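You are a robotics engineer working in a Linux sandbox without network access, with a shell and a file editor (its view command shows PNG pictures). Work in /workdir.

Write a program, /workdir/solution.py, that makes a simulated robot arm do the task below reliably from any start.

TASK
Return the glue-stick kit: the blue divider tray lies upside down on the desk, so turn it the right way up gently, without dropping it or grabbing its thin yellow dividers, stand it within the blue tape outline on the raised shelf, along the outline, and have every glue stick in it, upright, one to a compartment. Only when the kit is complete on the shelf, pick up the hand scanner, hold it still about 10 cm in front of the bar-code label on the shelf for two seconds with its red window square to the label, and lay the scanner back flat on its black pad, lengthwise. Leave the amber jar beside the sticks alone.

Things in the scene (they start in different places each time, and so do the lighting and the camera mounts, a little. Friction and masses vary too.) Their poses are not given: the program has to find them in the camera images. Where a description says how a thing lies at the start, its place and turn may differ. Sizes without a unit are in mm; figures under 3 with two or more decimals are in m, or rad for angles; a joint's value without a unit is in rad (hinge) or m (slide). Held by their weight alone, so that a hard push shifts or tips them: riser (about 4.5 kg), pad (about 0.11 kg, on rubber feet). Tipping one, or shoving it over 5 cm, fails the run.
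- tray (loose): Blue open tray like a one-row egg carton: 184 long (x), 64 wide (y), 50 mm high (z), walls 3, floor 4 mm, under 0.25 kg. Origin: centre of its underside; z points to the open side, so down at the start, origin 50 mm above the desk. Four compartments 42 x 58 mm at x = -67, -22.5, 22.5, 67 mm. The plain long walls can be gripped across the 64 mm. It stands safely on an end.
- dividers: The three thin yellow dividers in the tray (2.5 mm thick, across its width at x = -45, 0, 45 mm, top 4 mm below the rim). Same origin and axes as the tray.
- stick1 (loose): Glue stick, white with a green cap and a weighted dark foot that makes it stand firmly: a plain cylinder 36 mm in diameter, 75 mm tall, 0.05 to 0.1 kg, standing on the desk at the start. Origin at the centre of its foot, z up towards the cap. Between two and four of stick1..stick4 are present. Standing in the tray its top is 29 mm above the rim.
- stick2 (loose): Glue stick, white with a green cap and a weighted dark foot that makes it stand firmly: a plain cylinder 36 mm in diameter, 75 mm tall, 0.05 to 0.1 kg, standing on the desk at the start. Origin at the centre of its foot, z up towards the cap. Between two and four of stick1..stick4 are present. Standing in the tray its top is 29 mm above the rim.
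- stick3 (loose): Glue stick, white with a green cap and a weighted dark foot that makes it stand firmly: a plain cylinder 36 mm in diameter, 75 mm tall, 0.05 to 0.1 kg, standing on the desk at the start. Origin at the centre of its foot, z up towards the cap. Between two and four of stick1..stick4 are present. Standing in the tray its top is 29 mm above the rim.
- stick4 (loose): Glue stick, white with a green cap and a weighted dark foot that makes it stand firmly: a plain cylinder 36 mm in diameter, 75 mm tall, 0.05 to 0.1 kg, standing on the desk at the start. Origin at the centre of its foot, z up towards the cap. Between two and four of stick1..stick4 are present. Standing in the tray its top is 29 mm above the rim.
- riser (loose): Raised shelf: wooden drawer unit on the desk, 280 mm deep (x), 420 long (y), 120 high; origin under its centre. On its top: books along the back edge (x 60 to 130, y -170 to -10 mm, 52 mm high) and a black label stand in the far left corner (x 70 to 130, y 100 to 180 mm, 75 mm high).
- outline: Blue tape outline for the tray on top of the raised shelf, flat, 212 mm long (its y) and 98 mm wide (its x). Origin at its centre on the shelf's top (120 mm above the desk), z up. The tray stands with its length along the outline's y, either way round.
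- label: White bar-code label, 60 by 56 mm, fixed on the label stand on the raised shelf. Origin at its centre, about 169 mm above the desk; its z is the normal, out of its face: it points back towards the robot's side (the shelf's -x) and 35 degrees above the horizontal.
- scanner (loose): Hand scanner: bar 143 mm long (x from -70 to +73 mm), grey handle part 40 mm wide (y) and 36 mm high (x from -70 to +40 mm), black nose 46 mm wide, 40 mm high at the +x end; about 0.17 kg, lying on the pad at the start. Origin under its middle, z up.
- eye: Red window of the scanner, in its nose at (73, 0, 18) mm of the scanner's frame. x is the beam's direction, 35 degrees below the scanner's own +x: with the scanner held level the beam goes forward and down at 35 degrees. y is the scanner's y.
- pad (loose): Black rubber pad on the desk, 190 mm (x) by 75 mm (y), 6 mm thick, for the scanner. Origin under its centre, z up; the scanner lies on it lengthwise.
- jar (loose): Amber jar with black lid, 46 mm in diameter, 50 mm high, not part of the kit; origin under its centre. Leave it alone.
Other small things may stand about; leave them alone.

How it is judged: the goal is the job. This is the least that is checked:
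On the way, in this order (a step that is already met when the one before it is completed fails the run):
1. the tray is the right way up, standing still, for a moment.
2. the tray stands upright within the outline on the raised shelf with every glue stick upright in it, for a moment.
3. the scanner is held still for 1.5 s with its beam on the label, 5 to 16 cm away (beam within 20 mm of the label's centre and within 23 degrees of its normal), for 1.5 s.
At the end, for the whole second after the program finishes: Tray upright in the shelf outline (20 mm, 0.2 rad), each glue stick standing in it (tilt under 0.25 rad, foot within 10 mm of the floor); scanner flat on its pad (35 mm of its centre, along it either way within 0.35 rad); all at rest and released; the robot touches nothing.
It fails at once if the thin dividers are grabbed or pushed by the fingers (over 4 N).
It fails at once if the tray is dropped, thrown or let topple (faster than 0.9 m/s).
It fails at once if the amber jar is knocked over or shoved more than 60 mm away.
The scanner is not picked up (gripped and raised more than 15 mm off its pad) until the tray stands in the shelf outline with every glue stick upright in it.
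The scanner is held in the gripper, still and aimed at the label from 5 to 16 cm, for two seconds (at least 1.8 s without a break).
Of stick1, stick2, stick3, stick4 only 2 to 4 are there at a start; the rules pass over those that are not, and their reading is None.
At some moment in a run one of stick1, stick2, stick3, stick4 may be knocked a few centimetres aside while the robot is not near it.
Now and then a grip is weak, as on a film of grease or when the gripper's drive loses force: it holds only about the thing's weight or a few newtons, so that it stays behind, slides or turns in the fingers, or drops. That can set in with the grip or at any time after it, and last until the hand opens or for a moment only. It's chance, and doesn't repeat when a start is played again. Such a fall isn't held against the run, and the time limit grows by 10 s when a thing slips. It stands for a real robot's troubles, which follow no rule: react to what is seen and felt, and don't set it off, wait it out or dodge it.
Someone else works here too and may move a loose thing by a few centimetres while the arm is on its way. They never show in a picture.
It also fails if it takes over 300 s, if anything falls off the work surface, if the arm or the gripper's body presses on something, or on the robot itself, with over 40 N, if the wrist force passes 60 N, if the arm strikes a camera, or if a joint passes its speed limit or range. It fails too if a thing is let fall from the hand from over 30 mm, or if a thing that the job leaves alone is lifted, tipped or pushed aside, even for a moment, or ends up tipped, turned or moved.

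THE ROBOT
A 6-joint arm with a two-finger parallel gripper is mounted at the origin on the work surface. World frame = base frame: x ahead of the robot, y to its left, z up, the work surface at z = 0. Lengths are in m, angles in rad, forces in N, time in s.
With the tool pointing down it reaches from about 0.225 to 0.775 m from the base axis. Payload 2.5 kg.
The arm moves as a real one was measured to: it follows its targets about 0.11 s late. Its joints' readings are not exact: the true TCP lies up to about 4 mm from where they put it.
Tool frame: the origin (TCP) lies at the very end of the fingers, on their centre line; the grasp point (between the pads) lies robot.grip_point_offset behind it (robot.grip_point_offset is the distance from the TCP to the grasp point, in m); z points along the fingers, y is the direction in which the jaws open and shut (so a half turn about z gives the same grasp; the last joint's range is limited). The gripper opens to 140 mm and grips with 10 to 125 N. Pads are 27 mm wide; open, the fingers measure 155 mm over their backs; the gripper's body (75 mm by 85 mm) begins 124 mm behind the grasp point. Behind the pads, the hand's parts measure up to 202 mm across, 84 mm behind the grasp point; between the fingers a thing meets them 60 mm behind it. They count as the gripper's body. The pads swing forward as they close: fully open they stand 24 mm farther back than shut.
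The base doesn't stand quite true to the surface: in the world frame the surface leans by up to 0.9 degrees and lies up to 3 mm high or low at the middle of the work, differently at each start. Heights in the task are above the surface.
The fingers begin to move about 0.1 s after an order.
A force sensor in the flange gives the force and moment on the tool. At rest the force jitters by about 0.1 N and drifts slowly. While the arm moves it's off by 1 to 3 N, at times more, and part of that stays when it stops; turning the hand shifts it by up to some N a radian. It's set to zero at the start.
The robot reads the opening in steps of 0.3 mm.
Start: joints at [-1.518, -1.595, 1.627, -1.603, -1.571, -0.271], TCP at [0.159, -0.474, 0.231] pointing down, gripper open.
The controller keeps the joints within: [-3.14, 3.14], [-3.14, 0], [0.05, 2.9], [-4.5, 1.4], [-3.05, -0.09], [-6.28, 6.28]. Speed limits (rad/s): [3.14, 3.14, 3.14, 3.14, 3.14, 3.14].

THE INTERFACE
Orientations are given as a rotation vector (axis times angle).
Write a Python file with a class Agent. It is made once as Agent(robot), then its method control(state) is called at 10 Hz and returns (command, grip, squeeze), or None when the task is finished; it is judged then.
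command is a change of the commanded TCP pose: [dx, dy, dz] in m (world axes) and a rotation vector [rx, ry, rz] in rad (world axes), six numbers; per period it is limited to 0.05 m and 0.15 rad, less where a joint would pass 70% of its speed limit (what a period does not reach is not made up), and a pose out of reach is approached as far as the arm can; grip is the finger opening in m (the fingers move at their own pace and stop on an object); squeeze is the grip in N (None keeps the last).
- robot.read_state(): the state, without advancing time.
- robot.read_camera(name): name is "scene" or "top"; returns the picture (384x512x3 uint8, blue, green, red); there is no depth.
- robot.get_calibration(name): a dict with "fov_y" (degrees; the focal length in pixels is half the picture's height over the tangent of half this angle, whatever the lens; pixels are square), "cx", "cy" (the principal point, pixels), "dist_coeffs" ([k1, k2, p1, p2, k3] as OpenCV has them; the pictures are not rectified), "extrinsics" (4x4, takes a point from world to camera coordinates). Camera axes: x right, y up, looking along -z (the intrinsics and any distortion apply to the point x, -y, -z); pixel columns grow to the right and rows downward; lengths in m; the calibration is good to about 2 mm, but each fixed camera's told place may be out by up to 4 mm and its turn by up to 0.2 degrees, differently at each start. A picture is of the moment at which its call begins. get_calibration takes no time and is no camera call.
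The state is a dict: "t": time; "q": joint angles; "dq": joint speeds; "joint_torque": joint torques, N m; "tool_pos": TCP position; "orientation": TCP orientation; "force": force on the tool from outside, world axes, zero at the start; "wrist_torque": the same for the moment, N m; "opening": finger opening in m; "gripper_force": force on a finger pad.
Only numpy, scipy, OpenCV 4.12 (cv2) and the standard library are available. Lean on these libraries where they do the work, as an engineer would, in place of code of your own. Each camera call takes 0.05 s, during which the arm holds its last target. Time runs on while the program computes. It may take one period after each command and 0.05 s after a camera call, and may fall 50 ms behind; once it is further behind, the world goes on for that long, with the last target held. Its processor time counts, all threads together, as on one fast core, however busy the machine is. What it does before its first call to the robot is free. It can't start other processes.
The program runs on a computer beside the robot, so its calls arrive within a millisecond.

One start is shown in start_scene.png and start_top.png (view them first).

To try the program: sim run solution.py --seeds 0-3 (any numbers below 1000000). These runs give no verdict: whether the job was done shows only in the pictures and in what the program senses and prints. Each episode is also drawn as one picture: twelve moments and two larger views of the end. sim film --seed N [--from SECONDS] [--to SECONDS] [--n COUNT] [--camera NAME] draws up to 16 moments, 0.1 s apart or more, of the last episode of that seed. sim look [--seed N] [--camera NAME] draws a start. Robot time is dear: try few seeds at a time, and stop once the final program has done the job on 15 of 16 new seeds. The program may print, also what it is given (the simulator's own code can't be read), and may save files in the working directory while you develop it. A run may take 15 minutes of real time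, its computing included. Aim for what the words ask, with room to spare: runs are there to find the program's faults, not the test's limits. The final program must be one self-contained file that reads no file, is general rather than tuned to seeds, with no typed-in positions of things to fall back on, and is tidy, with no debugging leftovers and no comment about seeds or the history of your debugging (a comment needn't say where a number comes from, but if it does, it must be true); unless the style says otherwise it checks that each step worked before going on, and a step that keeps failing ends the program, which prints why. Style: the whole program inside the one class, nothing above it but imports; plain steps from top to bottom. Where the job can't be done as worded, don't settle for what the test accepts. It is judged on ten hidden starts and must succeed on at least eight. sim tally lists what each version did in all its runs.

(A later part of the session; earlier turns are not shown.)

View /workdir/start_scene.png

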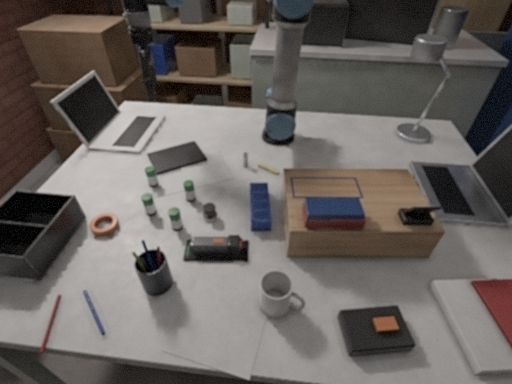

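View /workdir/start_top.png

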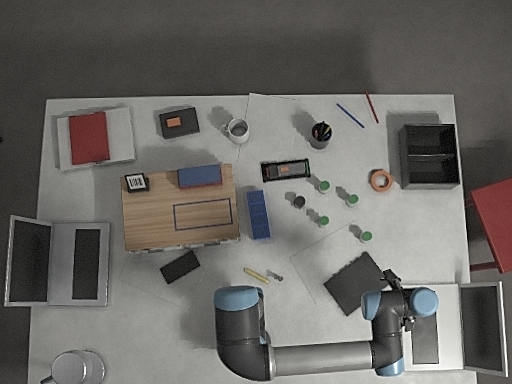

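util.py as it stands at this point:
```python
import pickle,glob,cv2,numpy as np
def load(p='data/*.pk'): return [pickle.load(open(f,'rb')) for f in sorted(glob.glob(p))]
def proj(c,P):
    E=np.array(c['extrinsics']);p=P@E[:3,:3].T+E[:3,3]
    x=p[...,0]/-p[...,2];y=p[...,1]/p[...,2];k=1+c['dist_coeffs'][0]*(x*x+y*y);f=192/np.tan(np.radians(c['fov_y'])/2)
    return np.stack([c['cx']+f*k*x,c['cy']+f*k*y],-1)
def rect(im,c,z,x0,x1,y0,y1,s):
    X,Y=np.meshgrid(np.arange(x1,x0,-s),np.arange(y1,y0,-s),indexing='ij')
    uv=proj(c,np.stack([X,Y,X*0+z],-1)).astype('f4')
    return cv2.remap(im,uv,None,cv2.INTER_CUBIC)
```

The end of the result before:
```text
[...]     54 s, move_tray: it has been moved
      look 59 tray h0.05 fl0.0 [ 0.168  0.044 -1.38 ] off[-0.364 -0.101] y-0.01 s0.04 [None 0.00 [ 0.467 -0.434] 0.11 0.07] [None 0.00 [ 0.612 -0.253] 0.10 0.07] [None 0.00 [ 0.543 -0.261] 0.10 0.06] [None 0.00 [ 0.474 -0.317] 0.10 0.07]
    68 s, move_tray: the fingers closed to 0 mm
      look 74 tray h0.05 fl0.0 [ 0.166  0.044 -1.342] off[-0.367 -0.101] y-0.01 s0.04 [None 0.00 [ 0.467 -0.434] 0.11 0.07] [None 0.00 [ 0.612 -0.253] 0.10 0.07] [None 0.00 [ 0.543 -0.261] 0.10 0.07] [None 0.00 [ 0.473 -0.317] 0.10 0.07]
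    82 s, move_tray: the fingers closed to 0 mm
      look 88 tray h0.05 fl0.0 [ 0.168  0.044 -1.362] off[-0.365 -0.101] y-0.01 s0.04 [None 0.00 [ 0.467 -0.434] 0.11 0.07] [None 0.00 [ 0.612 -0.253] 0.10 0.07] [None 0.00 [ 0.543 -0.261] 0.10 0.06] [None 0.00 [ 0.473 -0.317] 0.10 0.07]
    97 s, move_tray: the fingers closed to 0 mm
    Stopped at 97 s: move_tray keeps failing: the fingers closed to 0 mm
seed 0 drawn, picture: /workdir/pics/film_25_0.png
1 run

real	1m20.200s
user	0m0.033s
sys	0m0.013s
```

```bash
cd /workdir; cat >> util.py <<'E'
def log(seed,fn=None):
    import sys,types
    L=[];P=[]
    with open(fn or f'logs/{seed}/log.pk','rb') as f:
        while 1:
            try: a,b=pickle.load(f);L+=a;P+=b
            except EOFError: break
    return L,P
def trace(L,t0,t1):
    np.set_printoptions(precision=4,suppress=True,linewidth=200)
    for l in L:
        if t0<=l['t']<=t1: print(f"{l['t']:.2f}",l['cmd'].round(4),((l['tool_pos']-l['cmd'][:3])*1000).round(1),l['force'].round(1),l['wrist_torque'].round(2),round(l['opening']*1000,1),round(l['gripper_force'],1))
E
python3 -c "
from util import *
L,P=log(0);trace(L,4,18)
print([(round(p['t'],1),p['who']) for p in P])
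cv2.imwrite('/tmp/a.png',np.vstack([np.hstack([cv2.resize(p[n][0],None,fx=1.7,fy=1.7) for n in ('top','scene')]) for p in P[3:5]]))"
```

View /tmp/a.png

```text
4.07 [ 0.4626 -0.1425  0.2457  0.4293  0.7854] [ 0.2 -0.1 36.5] [-5.8 -4.   5.8] [ 0.4  -0.88  0.06] 89.8 0.0
4.17 [ 0.4626 -0.1425  0.2178  0.4293  0.7854] [ 0.4 -0.1 49.3] [-6.  -5.1  4.3] [ 0.41 -0.91  0.07] 89.8 0.0
4.27 [ 0.4626 -0.1425  0.1875  0.4293  0.7854] [ 0.5 -0.1 57.4] [-5.3 -5.2  4.3] [ 0.42 -0.95  0.09] 89.8 0.0
4.37 [ 0.4626 -0.1425  0.1572  0.4293  0.7854] [ 0.6 -0.1 60.4] [-6.8 -4.   3. ] [ 0.42 -0.97  0.09] 89.8 0.0
4.47 [ 0.4626 -0.1425  0.1293  0.4293  0.7854] [ 0.5 -0.1 58.5] [-5.6 -3.2  2.7] [ 0.43 -1.    0.09] 89.8 0.0
4.57 [ 0.4626 -0.1425  0.1063  0.4293  0.7854] [ 0.4 -0.1 51.7] [-4.8 -4.   2.4] [ 0.45 -1.03  0.09] 89.8 0.0
4.67 [ 0.4626 -0.1425  0.0907  0.4293  0.7854] [ 0.2 -0.1 39.8] [-5.7 -5.2  1.8] [ 0.47 -1.07  0.06] 89.8 0.0
4.77 [ 0.4626 -0.1425  0.085   0.4293  0.7854] [ 0.   0.  23.1] [-6.7 -5.5  2.5] [ 0.48 -1.08  0.07] 89.8 0.0
4.87 [ 0.4626 -0.1425  0.085   0.4293  0.7854] [-0.2  0.1  8. ] [-5.7 -5.   2.2] [ 0.49 -1.1   0.09] 89.8 0.0
4.97 [ 0.4626 -0.1425  0.085   0.4293  0.7854] [-0.2  0.1  1.4] [-5.7 -4.1  2.6] [ 0.48 -1.07  0.08] 89.8 0.0
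5.07 [ 0.4626 -0.1425  0.081   0.4293  0.7854] [-0.1  0.   4.1] [-5.9 -4.5  2.9] [ 0.43 -1.01  0.1 ] 89.8 0.0
5.32 [ 0.4626 -0.1425  0.077   0.4293  0.7854] [ 0.1 -0.   7.2] [-5.7 -4.4  3.1] [ 0.42 -0.98  0.07] 89.8 0.0
5.42 [ 0.4626 -0.1425  0.073   0.4293  0.7854] [ 0.1 -0.   8. ] [-6.  -4.   2.9] [ 0.44 -0.98  0.09] 89.8 0.0
5.52 [ 0.4626 -0.1425  0.069   0.4293  0.7854] [ 0. -0.  8.] [-6.1 -5.1  3.8] [ 0.43 -1.01  0.1 ] 89.8 0.0
5.62 [ 0.4626 -0.1425  0.065   0.4293  0.7854] [ 0.  -0.   8.1] [-6.3 -3.9  3.8] [ 0.44 -0.99  0.08] 89.8 0.0
5.72 [ 0.4626 -0.1425  0.061   0.4293  0.7854] [ 0.  -0.   8.1] [-5.  -4.9  3.3] [ 0.42 -1.02  0.09] 89.8 0.0
5.82 [ 0.4626 -0.1425  0.057   0.4293  0.7854] [ 0. -0.  8.] [-5.6 -3.9  3.4] [ 0.45 -1.    0.07] 89.8 0.0
5.92 [ 0.4626 -0.1425  0.053   0.4293  0.7854] [ 0. -0.  8.] [-5.1 -4.8  3.6] [ 0.43 -1.01  0.1 ] 89.8 0.0
6.02 [ 0.4626 -0.1425  0.049   0.4293  0.7854] [ 0.  -0.   8.1] [-5.8 -3.5  3.5] [ 0.45 -1.01  0.08] 89.8 0.0
6.12 [ 0.4626 -0.1425  0.045   0.4293  0.7854] [ 0. -0.  8.] [-5.8 -3.7  2.8] [ 0.44 -1.02  0.08] 89.8 0.0
6.22 [ 0.4626 -0.1425  0.041   0.4293  0.7854] [ 0. -0.  8.] [-5.4 -5.3  3.5] [ 0.43 -1.02  0.1 ] 89.8 0.0
6.32 [ 0.4626 -0.1425  0.037   0.4293  0.7854] [0. 0. 8.] [-6.  -4.3  3.7] [ 0.46 -1.    0.07] 89.8 0.0
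6.42 [ 0.4626 -0.1425  0.033   0.4293  0.7854] [ 0. -0.  8.] [-6.2 -4.1  3.1] [ 0.42 -0.99  0.09] 89.8 0.0
6.52 [ 0.4626 -0.1425  0.029   0.4293  0.7854] [ 0.  -0.   8.1] [-6.3 -4.7  3.3] [ 0.45 -1.    0.09] 89.8 0.0
6.62 [ 0.4626 -0.1425  0.025   0.4293  0.7854] [0.  0.  8.1] [-5.9 -3.6  3.6] [ 0.44 -1.    0.08] 89.8 0.0
6.72 [ 0.4626 -0.1425  0.021   0.4293  0.7854] [ 0.  -0.   8.1] [-5.5 -4.1  3.6] [ 0.46 -1.01  0.07] 89.8 0.0
6.82 [ 0.4626 -0.1425  0.0207  0.4293  0.7854] [ 0.  -0.   4.3] [-5.9 -4.1  2.9] [ 0.44 -0.99  0.09] 89.8 0.0
6.92 [ 0.4626 -0.1425  0.0207  0.4293  0.7854] [-0.1  0.   1.1] [-6.4 -3.8  3.5] [ 0.48 -1.03  0.07] 89.8 0.0
7.02 [ 0.4626 -0.1425  0.0207  0.4293  0.7854] [-0.1  0.   0.1] [-6.1 -4.   3.3] [ 0.45 -0.99  0.08] 89.8 0.0
7.12 [ 0.4626 -0.1425  0.0207  0.4293  0.7854] [-0.  0.  0.] [-6.  -4.   3.5] [ 0.44 -0.98  0.08] 89.8 0.0
7.22 [ 0.4626 -0.1425  0.0207  0.4293  0.7854] [-0. -0.  0.] [-6.2 -4.   3.4] [ 0.45 -0.98  0.09] 89.8 0.0
7.32 [ 0.4626 -0.1425  0.0207  0.4293  0.7854] [-0.  0.  0.] [-6.5  3.7  8. ] [ 1.69  0.41 -1.37] 67.8 2.5
7.42 [ 0.4626 -0.1425  0.0207  0.4293  0.7854] [ 0.1 -0.1  0.2] [-5.9 -4.1  6.1] [ 0.27 -0.43  0.16] 63.4 30.7
7.52 [ 0.4626 -0.1425  0.0271  0.4293  0.7854] [ 0.1 -0.1 -6.2] [-5.5 -4.2  6.4] [ 0.27 -0.43  0.16] 63.4 30.7
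7.62 [ 0.4626 -0.1425  0.0445  0.4293  0.7854] [ -0.1   0.1 -22.5] [-5.8 -3.8  0.4] [ 0.68 -1.47  0.07] 63.4 30.4
7.72 [ 0.4626 -0.1425  0.0701  0.4293  0.7854] [ -0.3   0.1 -40.9] [-5.4 -3.6 -1. ] [ 0.69 -1.55  0.06] 63.4 30.4
7.82 [ 0.4626 -0.1425  0.1012  0.4293  0.7854] [ -0.2   0.1 -55.3] [-5.3 -3.9 -0.4] [ 0.66 -1.51  0.1 ] 63.4 30.4
7.92 [ 0.4626 -0.1425  0.135   0.4293  0.7854] [  0.1   0.  -64.2] [-5.9 -1.8  1. ] [ 0.67 -1.5   0.07] 63.4 30.4
8.02 [ 0.4626 -0.1425  0.1688  0.4293  0.7854] [  0.3  -0.  -67.6] [-5.9 -5.   0.4] [ 0.64 -1.45  0.08] 63.4 30.4
8.12 [ 0.4626 -0.1425  0.1999  0.4293  0.7854] [  0.5  -0.1 -65.5] [-6.4 -4.   1.6] [ 0.61 -1.4   0.09] 63.4 30.4
8.22 [ 0.4626 -0.1425  0.2255  0.4293  0.7854] [  0.6  -0.1 -57.8] [-6.7 -3.3  1.9] [ 0.61 -1.34  0.07] 63.4 30.4
8.32 [ 0.4626 -0.1425  0.2429  0.4293  0.7854] [  0.6  -0.1 -44.6] [-5.8 -4.7  2.2] [ 0.58 -1.3   0.08] 63.4 30.4
8.42 [ 0.4626 -0.1425  0.2493  0.4293  0.7854] [  0.5  -0.1 -25.9] [-6.3 -4.5  2.9] [ 0.56 -1.25  0.08] 63.4 30.4
8.52 [ 0.4632 -0.1387  0.2493  0.4435  0.7854] [-0.2 -3.9 -9.1] [-6.2 -3.8  2.6] [ 0.53 -1.21  0.08] 63.4 30.4
8.62 [ 0.4649 -0.1279  0.2493  0.4839  0.7854] [ -1.9 -13.9  -1.8] [-5.8 -6.2  1.6] [ 0.49 -1.29  0.16] 63.4 30.4
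8.72 [ 0.4675 -0.1113  0.2493  0.5466  0.7854] [ -4.  -26.2  -0.4] [-5.3 -6.3  2.2] [ 0.49 -1.36  0.23] 63.4 30.4
8.82 [ 0.4709 -0.0896  0.2493  0.6279  0.7854] [ -5.7 -37.3  -0.3] [-6.1 -5.2  0.2] [ 0.57 -1.33  0.2 ] 63.4 30.4
8.92 [ 0.4749 -0.064   0.2493  0.7242  0.7854] [ -7.  -46.5  -0.2] [-6.3 -6.2  2.4] [ 0.65 -1.28  0.19] 63.4 30.4
9.02 [ 0.4794 -0.0354  0.2493  0.8316  0.7854] [ -8.  -53.7  -0.2] [-6.2 -6.4  1.8] [ 0.77 -1.17  0.15] 63.4 28.9
9.12 [ 0.4842 -0.0048  0.2493  0.9465  0.7854] [ -8.8 -58.9  -0.2] [-6.3 -7.2  2.5] [ 0.93 -1.12  0.13] 63.4 31.2
9.22 [0.4891 0.0268 0.2493 1.0651 0.7854] [ -9.2 -62.2  -0.2] [-6.4 -8.   0.1] [ 1.08 -0.98  0.1 ] 63.4 31.2
9.32 [0.4941 0.0584 0.2493 1.1837 0.7854] [ -9.4 -63.4  -0.2] [-5.1 -6.4  1. ] [ 1.22 -0.83  0.06] 63.4 31.2
9.42 [0.4988 0.089  0.2493 1.2985 0.7854] [ -9.2 -62.7  -0.3] [-5.1 -7.7  2.3] [ 1.3  -0.68  0.07] 63.4 31.2
9.52 [0.5033 0.1176 0.2493 1.406  0.7854] [ -8.8 -59.9  -0.3] [-6.1 -7.1  0.8] [ 1.4  -0.48  0.03] 63.4 31.2
9.62 [0.5073 0.1432 0.2493 1.5022 0.7854] [ -8.2 -55.1  -0.3] [-2.4 -7.7  2.1] [ 1.48 -0.32  0.03] 63.4 31.2
9.72 [0.5107 0.1648 0.2493 1.5835 0.7854] [ -7.2 -48.3  -0.3] [-5.6 -8.2  0.3] [ 1.51 -0.13  0.01] 63.4 31.2
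9.82 [0.5133 0.1815 0.2493 1.6463 0.7854] [ -6.  -39.6  -0.3] [-3.7 -7.7  0.8] [ 1.53  0.03 -0.01] 63.4 31.2
9.92 [0.515  0.1923 0.2493 1.6866 0.7854] [ -4.5 -28.8  -0.3] [-4.2 -7.6  1. ] [ 1.51  0.17 -0.01] 63.4 31.2
10.02 [0.5156 0.1961 0.2493 1.7009 0.7854] [ -2.6 -16.   -0.2] [-5.  -7.3  0.2] [ 1.54  0.3  -0.05] 63.4 31.2
10.12 [0.5156 0.1961 0.2493 1.7009 0.774 ] [-1.1 -5.4 -0.2] [-2.6 -8.1  0.8] [ 1.54  0.33 -0.03] 63.4 31.2
10.22 [0.5156 0.1961 0.2493 1.7009 0.7414] [-0.4 -0.8 -0.3] [-4.1 -8.9  0.8] [ 1.52  0.37 -0.02] 63.4 31.2
10.32 [0.5156 0.1961 0.2493 1.7009 0.69  ] [-0.2  0.  -0.5] [-3.4 -9.7  0.9] [ 1.46  0.35 -0.01] 63.4 31.2
10.42 [0.5156 0.1961 0.2493 1.7009 0.622 ] [-0.3  0.1 -0.6] [-3.6 -8.7  1.4] [ 1.39  0.34 -0.  ] 63.4 31.2
10.52 [0.5156 0.1961 0.2493 1.7009 0.54  ] [-0.4  0.  -0.6] [-3.6 -8.9  0.5] [ 1.31  0.34 -0.02] 63.4 31.2
10.62 [0.5156 0.1961 0.2493 1.7009 0.4461] [-0.5 -0.1 -0.7] [-3.1 -9.5  0.8] [1.15 0.33 0.01] 63.4 31.2
10.72 [0.5156 0.1961 0.2493 1.7009 0.3428] [-0.6 -0.2 -0.8] [-3.4 -9.6  2.1] [0.96 0.32 0.01] 63.4 31.2
10.82 [0.5156 0.1961 0.2493 1.7009 0.2325] [-0.7 -0.3 -0.9] [ -3.8 -10.3   0.2] [0.74 0.27 0.02] 63.4 31.2
10.92 [0.5156 0.1961 0.2493 1.7009 0.1174] [-0.7 -0.3 -1. ] [-2.4 -9.7 -0.9] [0.53 0.24 0.04] 63.4 31.2
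11.02 [0.5156 0.1961 0.2493 1.7009 0.    ] [-0.8 -0.3 -1. ] [ -2.9 -10.1  -0.7] [0.23 0.2  0.06] 63.4 31.2
11.12 [ 0.5156  0.1961  0.2493  1.7009 -0.1174] [-0.8 -0.3 -1.1] [ -4.4 -10.7  -1.8] [-0.05  0.18  0.08] 63.4 31.2
11.22 [ 0.5156  0.1961  0.2493  1.7009 -0.2325] [-0.9 -0.2 -1.1] [-4.5 -9.  -3.4] [-0.33  0.13  0.09] 63.4 31.1
11.32 [ 0.5156  0.1961  0.2493  1.7009 -0.3428] [-0.9 -0.2 -1.1] [ -3.8 -10.5  -2.4] [-0.62  0.05  0.11] 63.4 31.1
11.42 [ 0.5156  0.1961  0.2493  1.7009 -0.4461] [-0.9 -0.1 -1.1] [ -3.2 -11.   -4. ] [-0.91  0.02  0.13] 63.4 31.1
11.52 [ 0.5156  0.1961  0.2493  1.7009 -0.54  ] [-0.9 -0.1 -1.1] [-3.4 -9.7 -3.9] [-1.16 -0.02  0.14] 63.4 31.2
11.62 [ 0.5156  0.1961  0.2493  1.7009 -0.622 ] [-0.8 -0.  -1. ] [-4.  -9.8 -3.4] [-1.39 -0.06  0.15] 63.4 31.2
11.72 [ 0.5156  0.1961  0.2493  1.7009 -0.69  ] [-0.7 -0.  -0.9] [-2.8 -9.8 -4. ] [-1.61 -0.12  0.15] 63.4 31.2
11.82 [ 0.5156  0.1961  0.2493  1.7009 -0.7414] [-0.6 -0.1 -0.7] [-3.6 -9.4 -4.8] [-1.77 -0.13  0.17] 63.4 31.2
11.92 [ 0.5156  0.1961  0.2493  1.7009 -0.774 ] [-0.4 -0.1 -0.6] [-2.  -8.8 -4.5] [-1.91 -0.17  0.15] 63.4 31.2
12.02 [ 0.5156  0.1961  0.2493  1.7009 -0.7854] [-0.2 -0.2 -0.5] [-3.4 -9.6 -6.1] [-2.05 -0.17  0.2 ] 63.4 31.2
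12.12 [ 0.5156  0.1961  0.2445  1.7009 -0.7854] [-0.1 -0.2  4.4] [-2.9 -8.5 -5.3] [-2.08 -0.19  0.18] 63.4 31.2
12.22 [ 0.5156  0.1961  0.234   1.7009 -0.7854] [ 0.1 -0.3 14. ] [-3.6 -8.3 -4.6] [-2.01 -0.18  0.18] 63.4 31.2
12.32 [ 0.5156  0.1961  0.2235  1.7009 -0.7854] [ 0.1 -0.2 19.6] [-3.2 -7.6 -4.3] [-1.92 -0.18  0.18] 63.4 31.2
12.42 [ 0.5156  0.1961  0.2187  1.7009 -0.7854] [ 0.1 -0.1 15.1] [-4.7 -7.5 -5.3] [-2.04 -0.18  0.2 ] 63.4 31.2
12.52 [ 0.5156  0.1961  0.2187  1.7009 -0.7854] [-0.1 -0.1  5.8] [-3.  -7.5 -6.1] [-2.12 -0.2   0.18] 63.4 31.2
12.62 [ 0.5156  0.1961  0.2187  1.7009 -0.7854] [-0.2 -0.1  1. ] [-3.3 -8.  -5.1] [-2.1  -0.21  0.18] 63.4 31.2
12.72 [ 0.5156  0.1961  0.2187  1.7009 -0.7854] [-0.1 -0.  -0. ] [-3.4 -8.  -5.4] [-2.05 -0.19  0.17] 63.4 31.2
12.82 [ 0.5156  0.1961  0.2167  1.7009 -0.7854] [-0.1 -0.   1.9] [-3.2 -8.  -5.2] [-2.03 -0.18  0.17] 63.4 31.2
13.22 [ 0.5156  0.1961  0.2147  1.7009 -0.7854] [-0.  -0.1  3.5] [-3.2 -8.2 -4.5] [-2.01 -0.18  0.17] 63.4 31.2
13.32 [ 0.5156  0.1961  0.2127  1.7009 -0.7854] [-0.1 -0.1  3.8] [-3.5 -9.  -4.9] [-2.03 -0.17  0.19] 63.4 31.2
13.42 [ 0.5156  0.1961  0.2107  1.7009 -0.7854] [-0.1 -0.1  3.9] [-4.1 -7.8 -4.7] [-2.03 -0.16  0.2 ] 63.4 31.2
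13.52 [ 0.5156  0.1961  0.2097  1.7009 -0.7854] [-0.1 -0.1  2.9] [-4.3 -7.4 -4.5] [-2.02 -0.16  0.2 ] 63.4 31.2
13.62 [ 0.5156  0.1961  0.2087  1.7009 -0.7854] [-0.1 -0.   2.1] [-3.7 -8.2 -5.2] [-2.05 -0.19  0.18] 63.4 31.2
13.72 [ 0.5156  0.1961  0.2077  1.7009 -0.7854] [-0.1 -0.1  1.9] [-3.6 -8.4 -5.2] [-2.06 -0.19  0.19] 63.4 31.2
13.82 [ 0.5156  0.1961  0.2067  1.7009 -0.7854] [-0.1 -0.1  1.9] [-3.1 -8.7 -5. ] [-2.04 -0.19  0.18] 63.4 31.2
13.92 [ 0.5156  0.1961  0.2057  1.7009 -0.7854] [-0.1 -0.1  1.9] [-4.  -8.3 -4.9] [-2.03 -0.19  0.19] 63.4 31.2
14.02 [ 0.5156  0.1961  0.2047  1.7009 -0.7854] [-0.1 -0.1  1.9] [-3.8 -8.  -4.5] [-2.03 -0.18  0.18] 63.4 31.2
14.12 [ 0.5156  0.1961  0.2037  1.7009 -0.7854] [-0.1 -0.1  1.9] [-3.5 -8.3 -4.5] [-2.02 -0.18  0.19] 63.4 31.2
14.22 [ 0.5156  0.1961  0.2027  1.7009 -0.7854] [-0.1 -0.   1.9] [-3.8 -8.2 -4.7] [-2.02 -0.17  0.19] 63.4 31.2
14.32 [ 0.5156  0.1961  0.2017  1.7009 -0.7854] [-0.1 -0.   1.9] [-4.  -8.  -4.5] [-2.03 -0.17  0.18] 63.4 31.2
14.42 [ 0.5156  0.1961  0.2007  1.7009 -0.7854] [-0.1 -0.1  1.9] [-3.4 -8.1 -4.5] [-2.03 -0.18  0.2 ] 63.4 31.2
14.52 [ 0.5156  0.1961  0.2021  1.7009 -0.7854] [0.  0.1 0. ] [ -7.3 -10.7  10.2] [0.49 1.5  1.09] 63.4 32.1
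14.62 [ 0.5156  0.1961  0.2021  1.7009 -0.7854] [ 0.1  0.2 -0. ] [ -7.4 -11.3  10.6] [0.46 1.61 1.13] 63.4 32.2
14.72 [ 0.5156  0.1961  0.2021  1.7009 -0.7854] [0.  0.  0.2] [-4.8 -9.2  0.6] [-1.02  0.45  0.47] 63.4 31.6
14.82 [ 0.5156  0.1961  0.2021  1.7009 -0.7854] [ 0. -0.  0.] [-3.6 -8.7 -3.3] [-1.64 -0.13  0.19] 85.4 0.0
14.92 [ 0.5156  0.1961  0.2021  1.7009 -0.7854] [ 0. -0.  0.] [-3.3 -8.8 -3.4] [-1.64 -0.14  0.19] 89.5 0.0
15.02 [ 0.5156  0.1961  0.208   1.7009 -0.7854] [-0.   0.  -5.9] [-3.8 -8.7 -3.3] [-1.65 -0.14  0.18] 89.5 0.0
15.12 [ 0.5156  0.1961  0.2237  1.7009 -0.7854] [ -0.1   0.  -20.4] [-3.7 -8.3 -4. ] [-1.7  -0.12  0.19] 89.5 0.0
15.22 [ 0.5156  0.1961  0.2457  1.7009 -0.7854] [ -0.2   0.  -35.8] [-3.2 -8.5 -5.1] [-1.76 -0.16  0.2 ] 89.5 0.0
15.32 [ 0.5156  0.1961  0.2711  1.7009 -0.7854] [ -0.   -0.  -46.1] [-4.1 -8.4 -5.1] [-1.72 -0.15  0.19] 89.5 0.0
15.42 [ 0.5156  0.1961  0.2964  1.7009 -0.7854] [  0.2  -0.1 -50.1] [-4.  -8.9 -2.9] [-1.67 -0.14  0.2 ] 89.5 0.0
15.52 [ 0.5156  0.1961  0.3185  1.7009 -0.7854] [  0.3  -0.1 -47.6] [-4.6 -9.  -3.7] [-1.66 -0.13  0.2 ] 89.5 0.0
15.62 [ 0.5156  0.1961  0.3341  1.7009 -0.7854] [  0.4  -0.1 -38.6] [-1.  -8.6 -2.3] [-1.6  -0.15  0.17] 89.5 0.0
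15.72 [ 0.5156  0.1961  0.34    1.7009 -0.7854] [  0.4  -0.1 -23.1] [-2.6 -8.  -2.1] [-1.56 -0.13  0.17] 89.5 0.0
15.82 [ 0.5149  0.1948  0.34    1.6952 -0.7839] [ 1.   1.2 -8.1] [-3.6 -8.4 -2.4] [-1.52 -0.11  0.2 ] 89.5 0.0
15.92 [ 0.5129  0.191   0.34    1.6784 -0.7794] [ 2.8  4.8 -1.5] [-3.2 -7.5 -3.3] [-1.54 -0.14  0.17] 89.5 0.0
16.02 [ 0.5096  0.1848  0.34    1.6513 -0.7722] [ 5.1  9.4 -0.3] [-3.4 -7.8 -3.6] [-1.6  -0.14  0.15] 89.5 0.0
16.12 [ 0.5051  0.1764  0.34    1.6142 -0.7623] [ 7.6 14.  -0.1] [-2.9 -7.7 -3.3] [-1.6  -0.12  0.14] 89.5 0.0
16.22 [ 0.4995  0.1659  0.34    1.568  -0.75  ] [ 9.9 18.4 -0.1] [-3.2 -8.  -3.2] [-1.58 -0.09  0.15] 89.5 0.0
16.32 [ 0.4929  0.1534  0.34    1.513  -0.7354] [12.1 22.5  0. ] [-3.5 -7.7 -3.2] [-1.59 -0.02  0.16] 89.5 0.0
16.42 [ 0.4853  0.1391  0.34    1.4501 -0.7186] [14.1 26.3  0.1] [-4.3 -8.9 -3.3] [-1.58  0.04  0.15] 89.5 0.0
16.52 [ 0.4768  0.1231  0.34    1.3797 -0.6998] [16.  29.9  0.1] [-4.1 -7.  -2.8] [-1.58  0.12  0.15] 89.5 0.0
16.62 [ 0.4674  0.1055  0.34    1.3024 -0.6792] [17.8 33.1  0.2] [-4.5 -8.3 -3.9] [-1.53  0.23  0.16] 89.5 0.0
16.72 [ 0.4573  0.0865  0.34    1.2188 -0.657 ] [19.4 36.1  0.2] [-4.4 -5.9 -3.9] [-1.5   0.31  0.14] 89.5 0.0
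16.82 [ 0.4465  0.0662  0.34    1.1296 -0.6332] [20.9 38.9  0.2] [-4.  -6.9 -2.4] [-1.45  0.43  0.13] 89.5 0.0
16.92 [ 0.4351  0.0448  0.34    1.0354 -0.6081] [22.2 41.3  0.2] [-4.4 -7.2 -4. ] [-1.37  0.52  0.12] 89.5 0.0
17.02 [ 0.4232  0.0223  0.34    0.9366 -0.5818] [23.4 43.5  0.2] [-5.4 -6.6 -2.2] [-1.27  0.64  0.12] 89.5 0.0
17.12 [ 0.4108 -0.001   0.34    0.834  -0.5544] [24.5 45.5  0.2] [-5.1 -5.7 -1.3] [-1.21  0.72  0.1 ] 89.5 0.0
17.22 [ 0.398  -0.0251  0.34    0.7281 -0.5262] [25.5 47.1  0.2] [-5.3 -6.8 -3.5] [-1.09  0.81  0.1 ] 89.5 0.0
17.32 [ 0.3848 -0.0497  0.34    0.6195 -0.4973] [26.3 48.5  0.2] [-6.3 -5.8 -2.8] [-0.99  0.88  0.09] 89.5 0.0
17.42 [ 0.3714 -0.0749  0.34    0.5089 -0.4678] [26.9 49.7  0.1] [-6.6 -5.1 -4.4] [-0.85  0.93  0.07] 89.5 0.0
17.52 [ 0.3579 -0.1004  0.34    0.3967 -0.4379] [27.4 50.5  0.1] [-5.7 -3.  -4.6] [-0.72  0.97  0.07] 89.5 0.0
17.62 [ 0.3442 -0.1261  0.34    0.2836 -0.4078] [27.8 51.1  0. ] [-5.4 -3.2 -2.8] [-0.6   0.98  0.06] 89.5 0.0
17.72 [ 0.3305 -0.1519  0.34    0.1703 -0.3776] [28.  51.5 -0. ] [-8.2 -2.5 -2.4] [-0.45  0.97  0.06] 89.5 0.0
17.82 [ 0.3168 -0.1776  0.34    0.0572 -0.3475] [28.  51.5 -0. ] [-5.8 -3.9 -2. ] [-0.33  0.96  0.05] 89.5 0.0
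17.92 [ 0.3033 -0.2031  0.34   -0.0549 -0.3176] [27.8 51.3 -0.1] [-5.2 -1.1 -1.8] [-0.22  0.92  0.04] 89.5 0.0
[(0.0, 'survey'), (0.0, 'look'), (5.1, 'pick'), (12.8, 'move_tray'), (19.9, 'look'), (25.8, 'pick'), (34.1, 'look'), (39.9, 'pick'), (48.3, 'look'), (54.1, 'pick'), (59.5, 'look'), (65.3, 'pick'), (73.7, 'look'), (79.6, 'pick'), (88.1, 'look'), (94.0, 'pick')]
```

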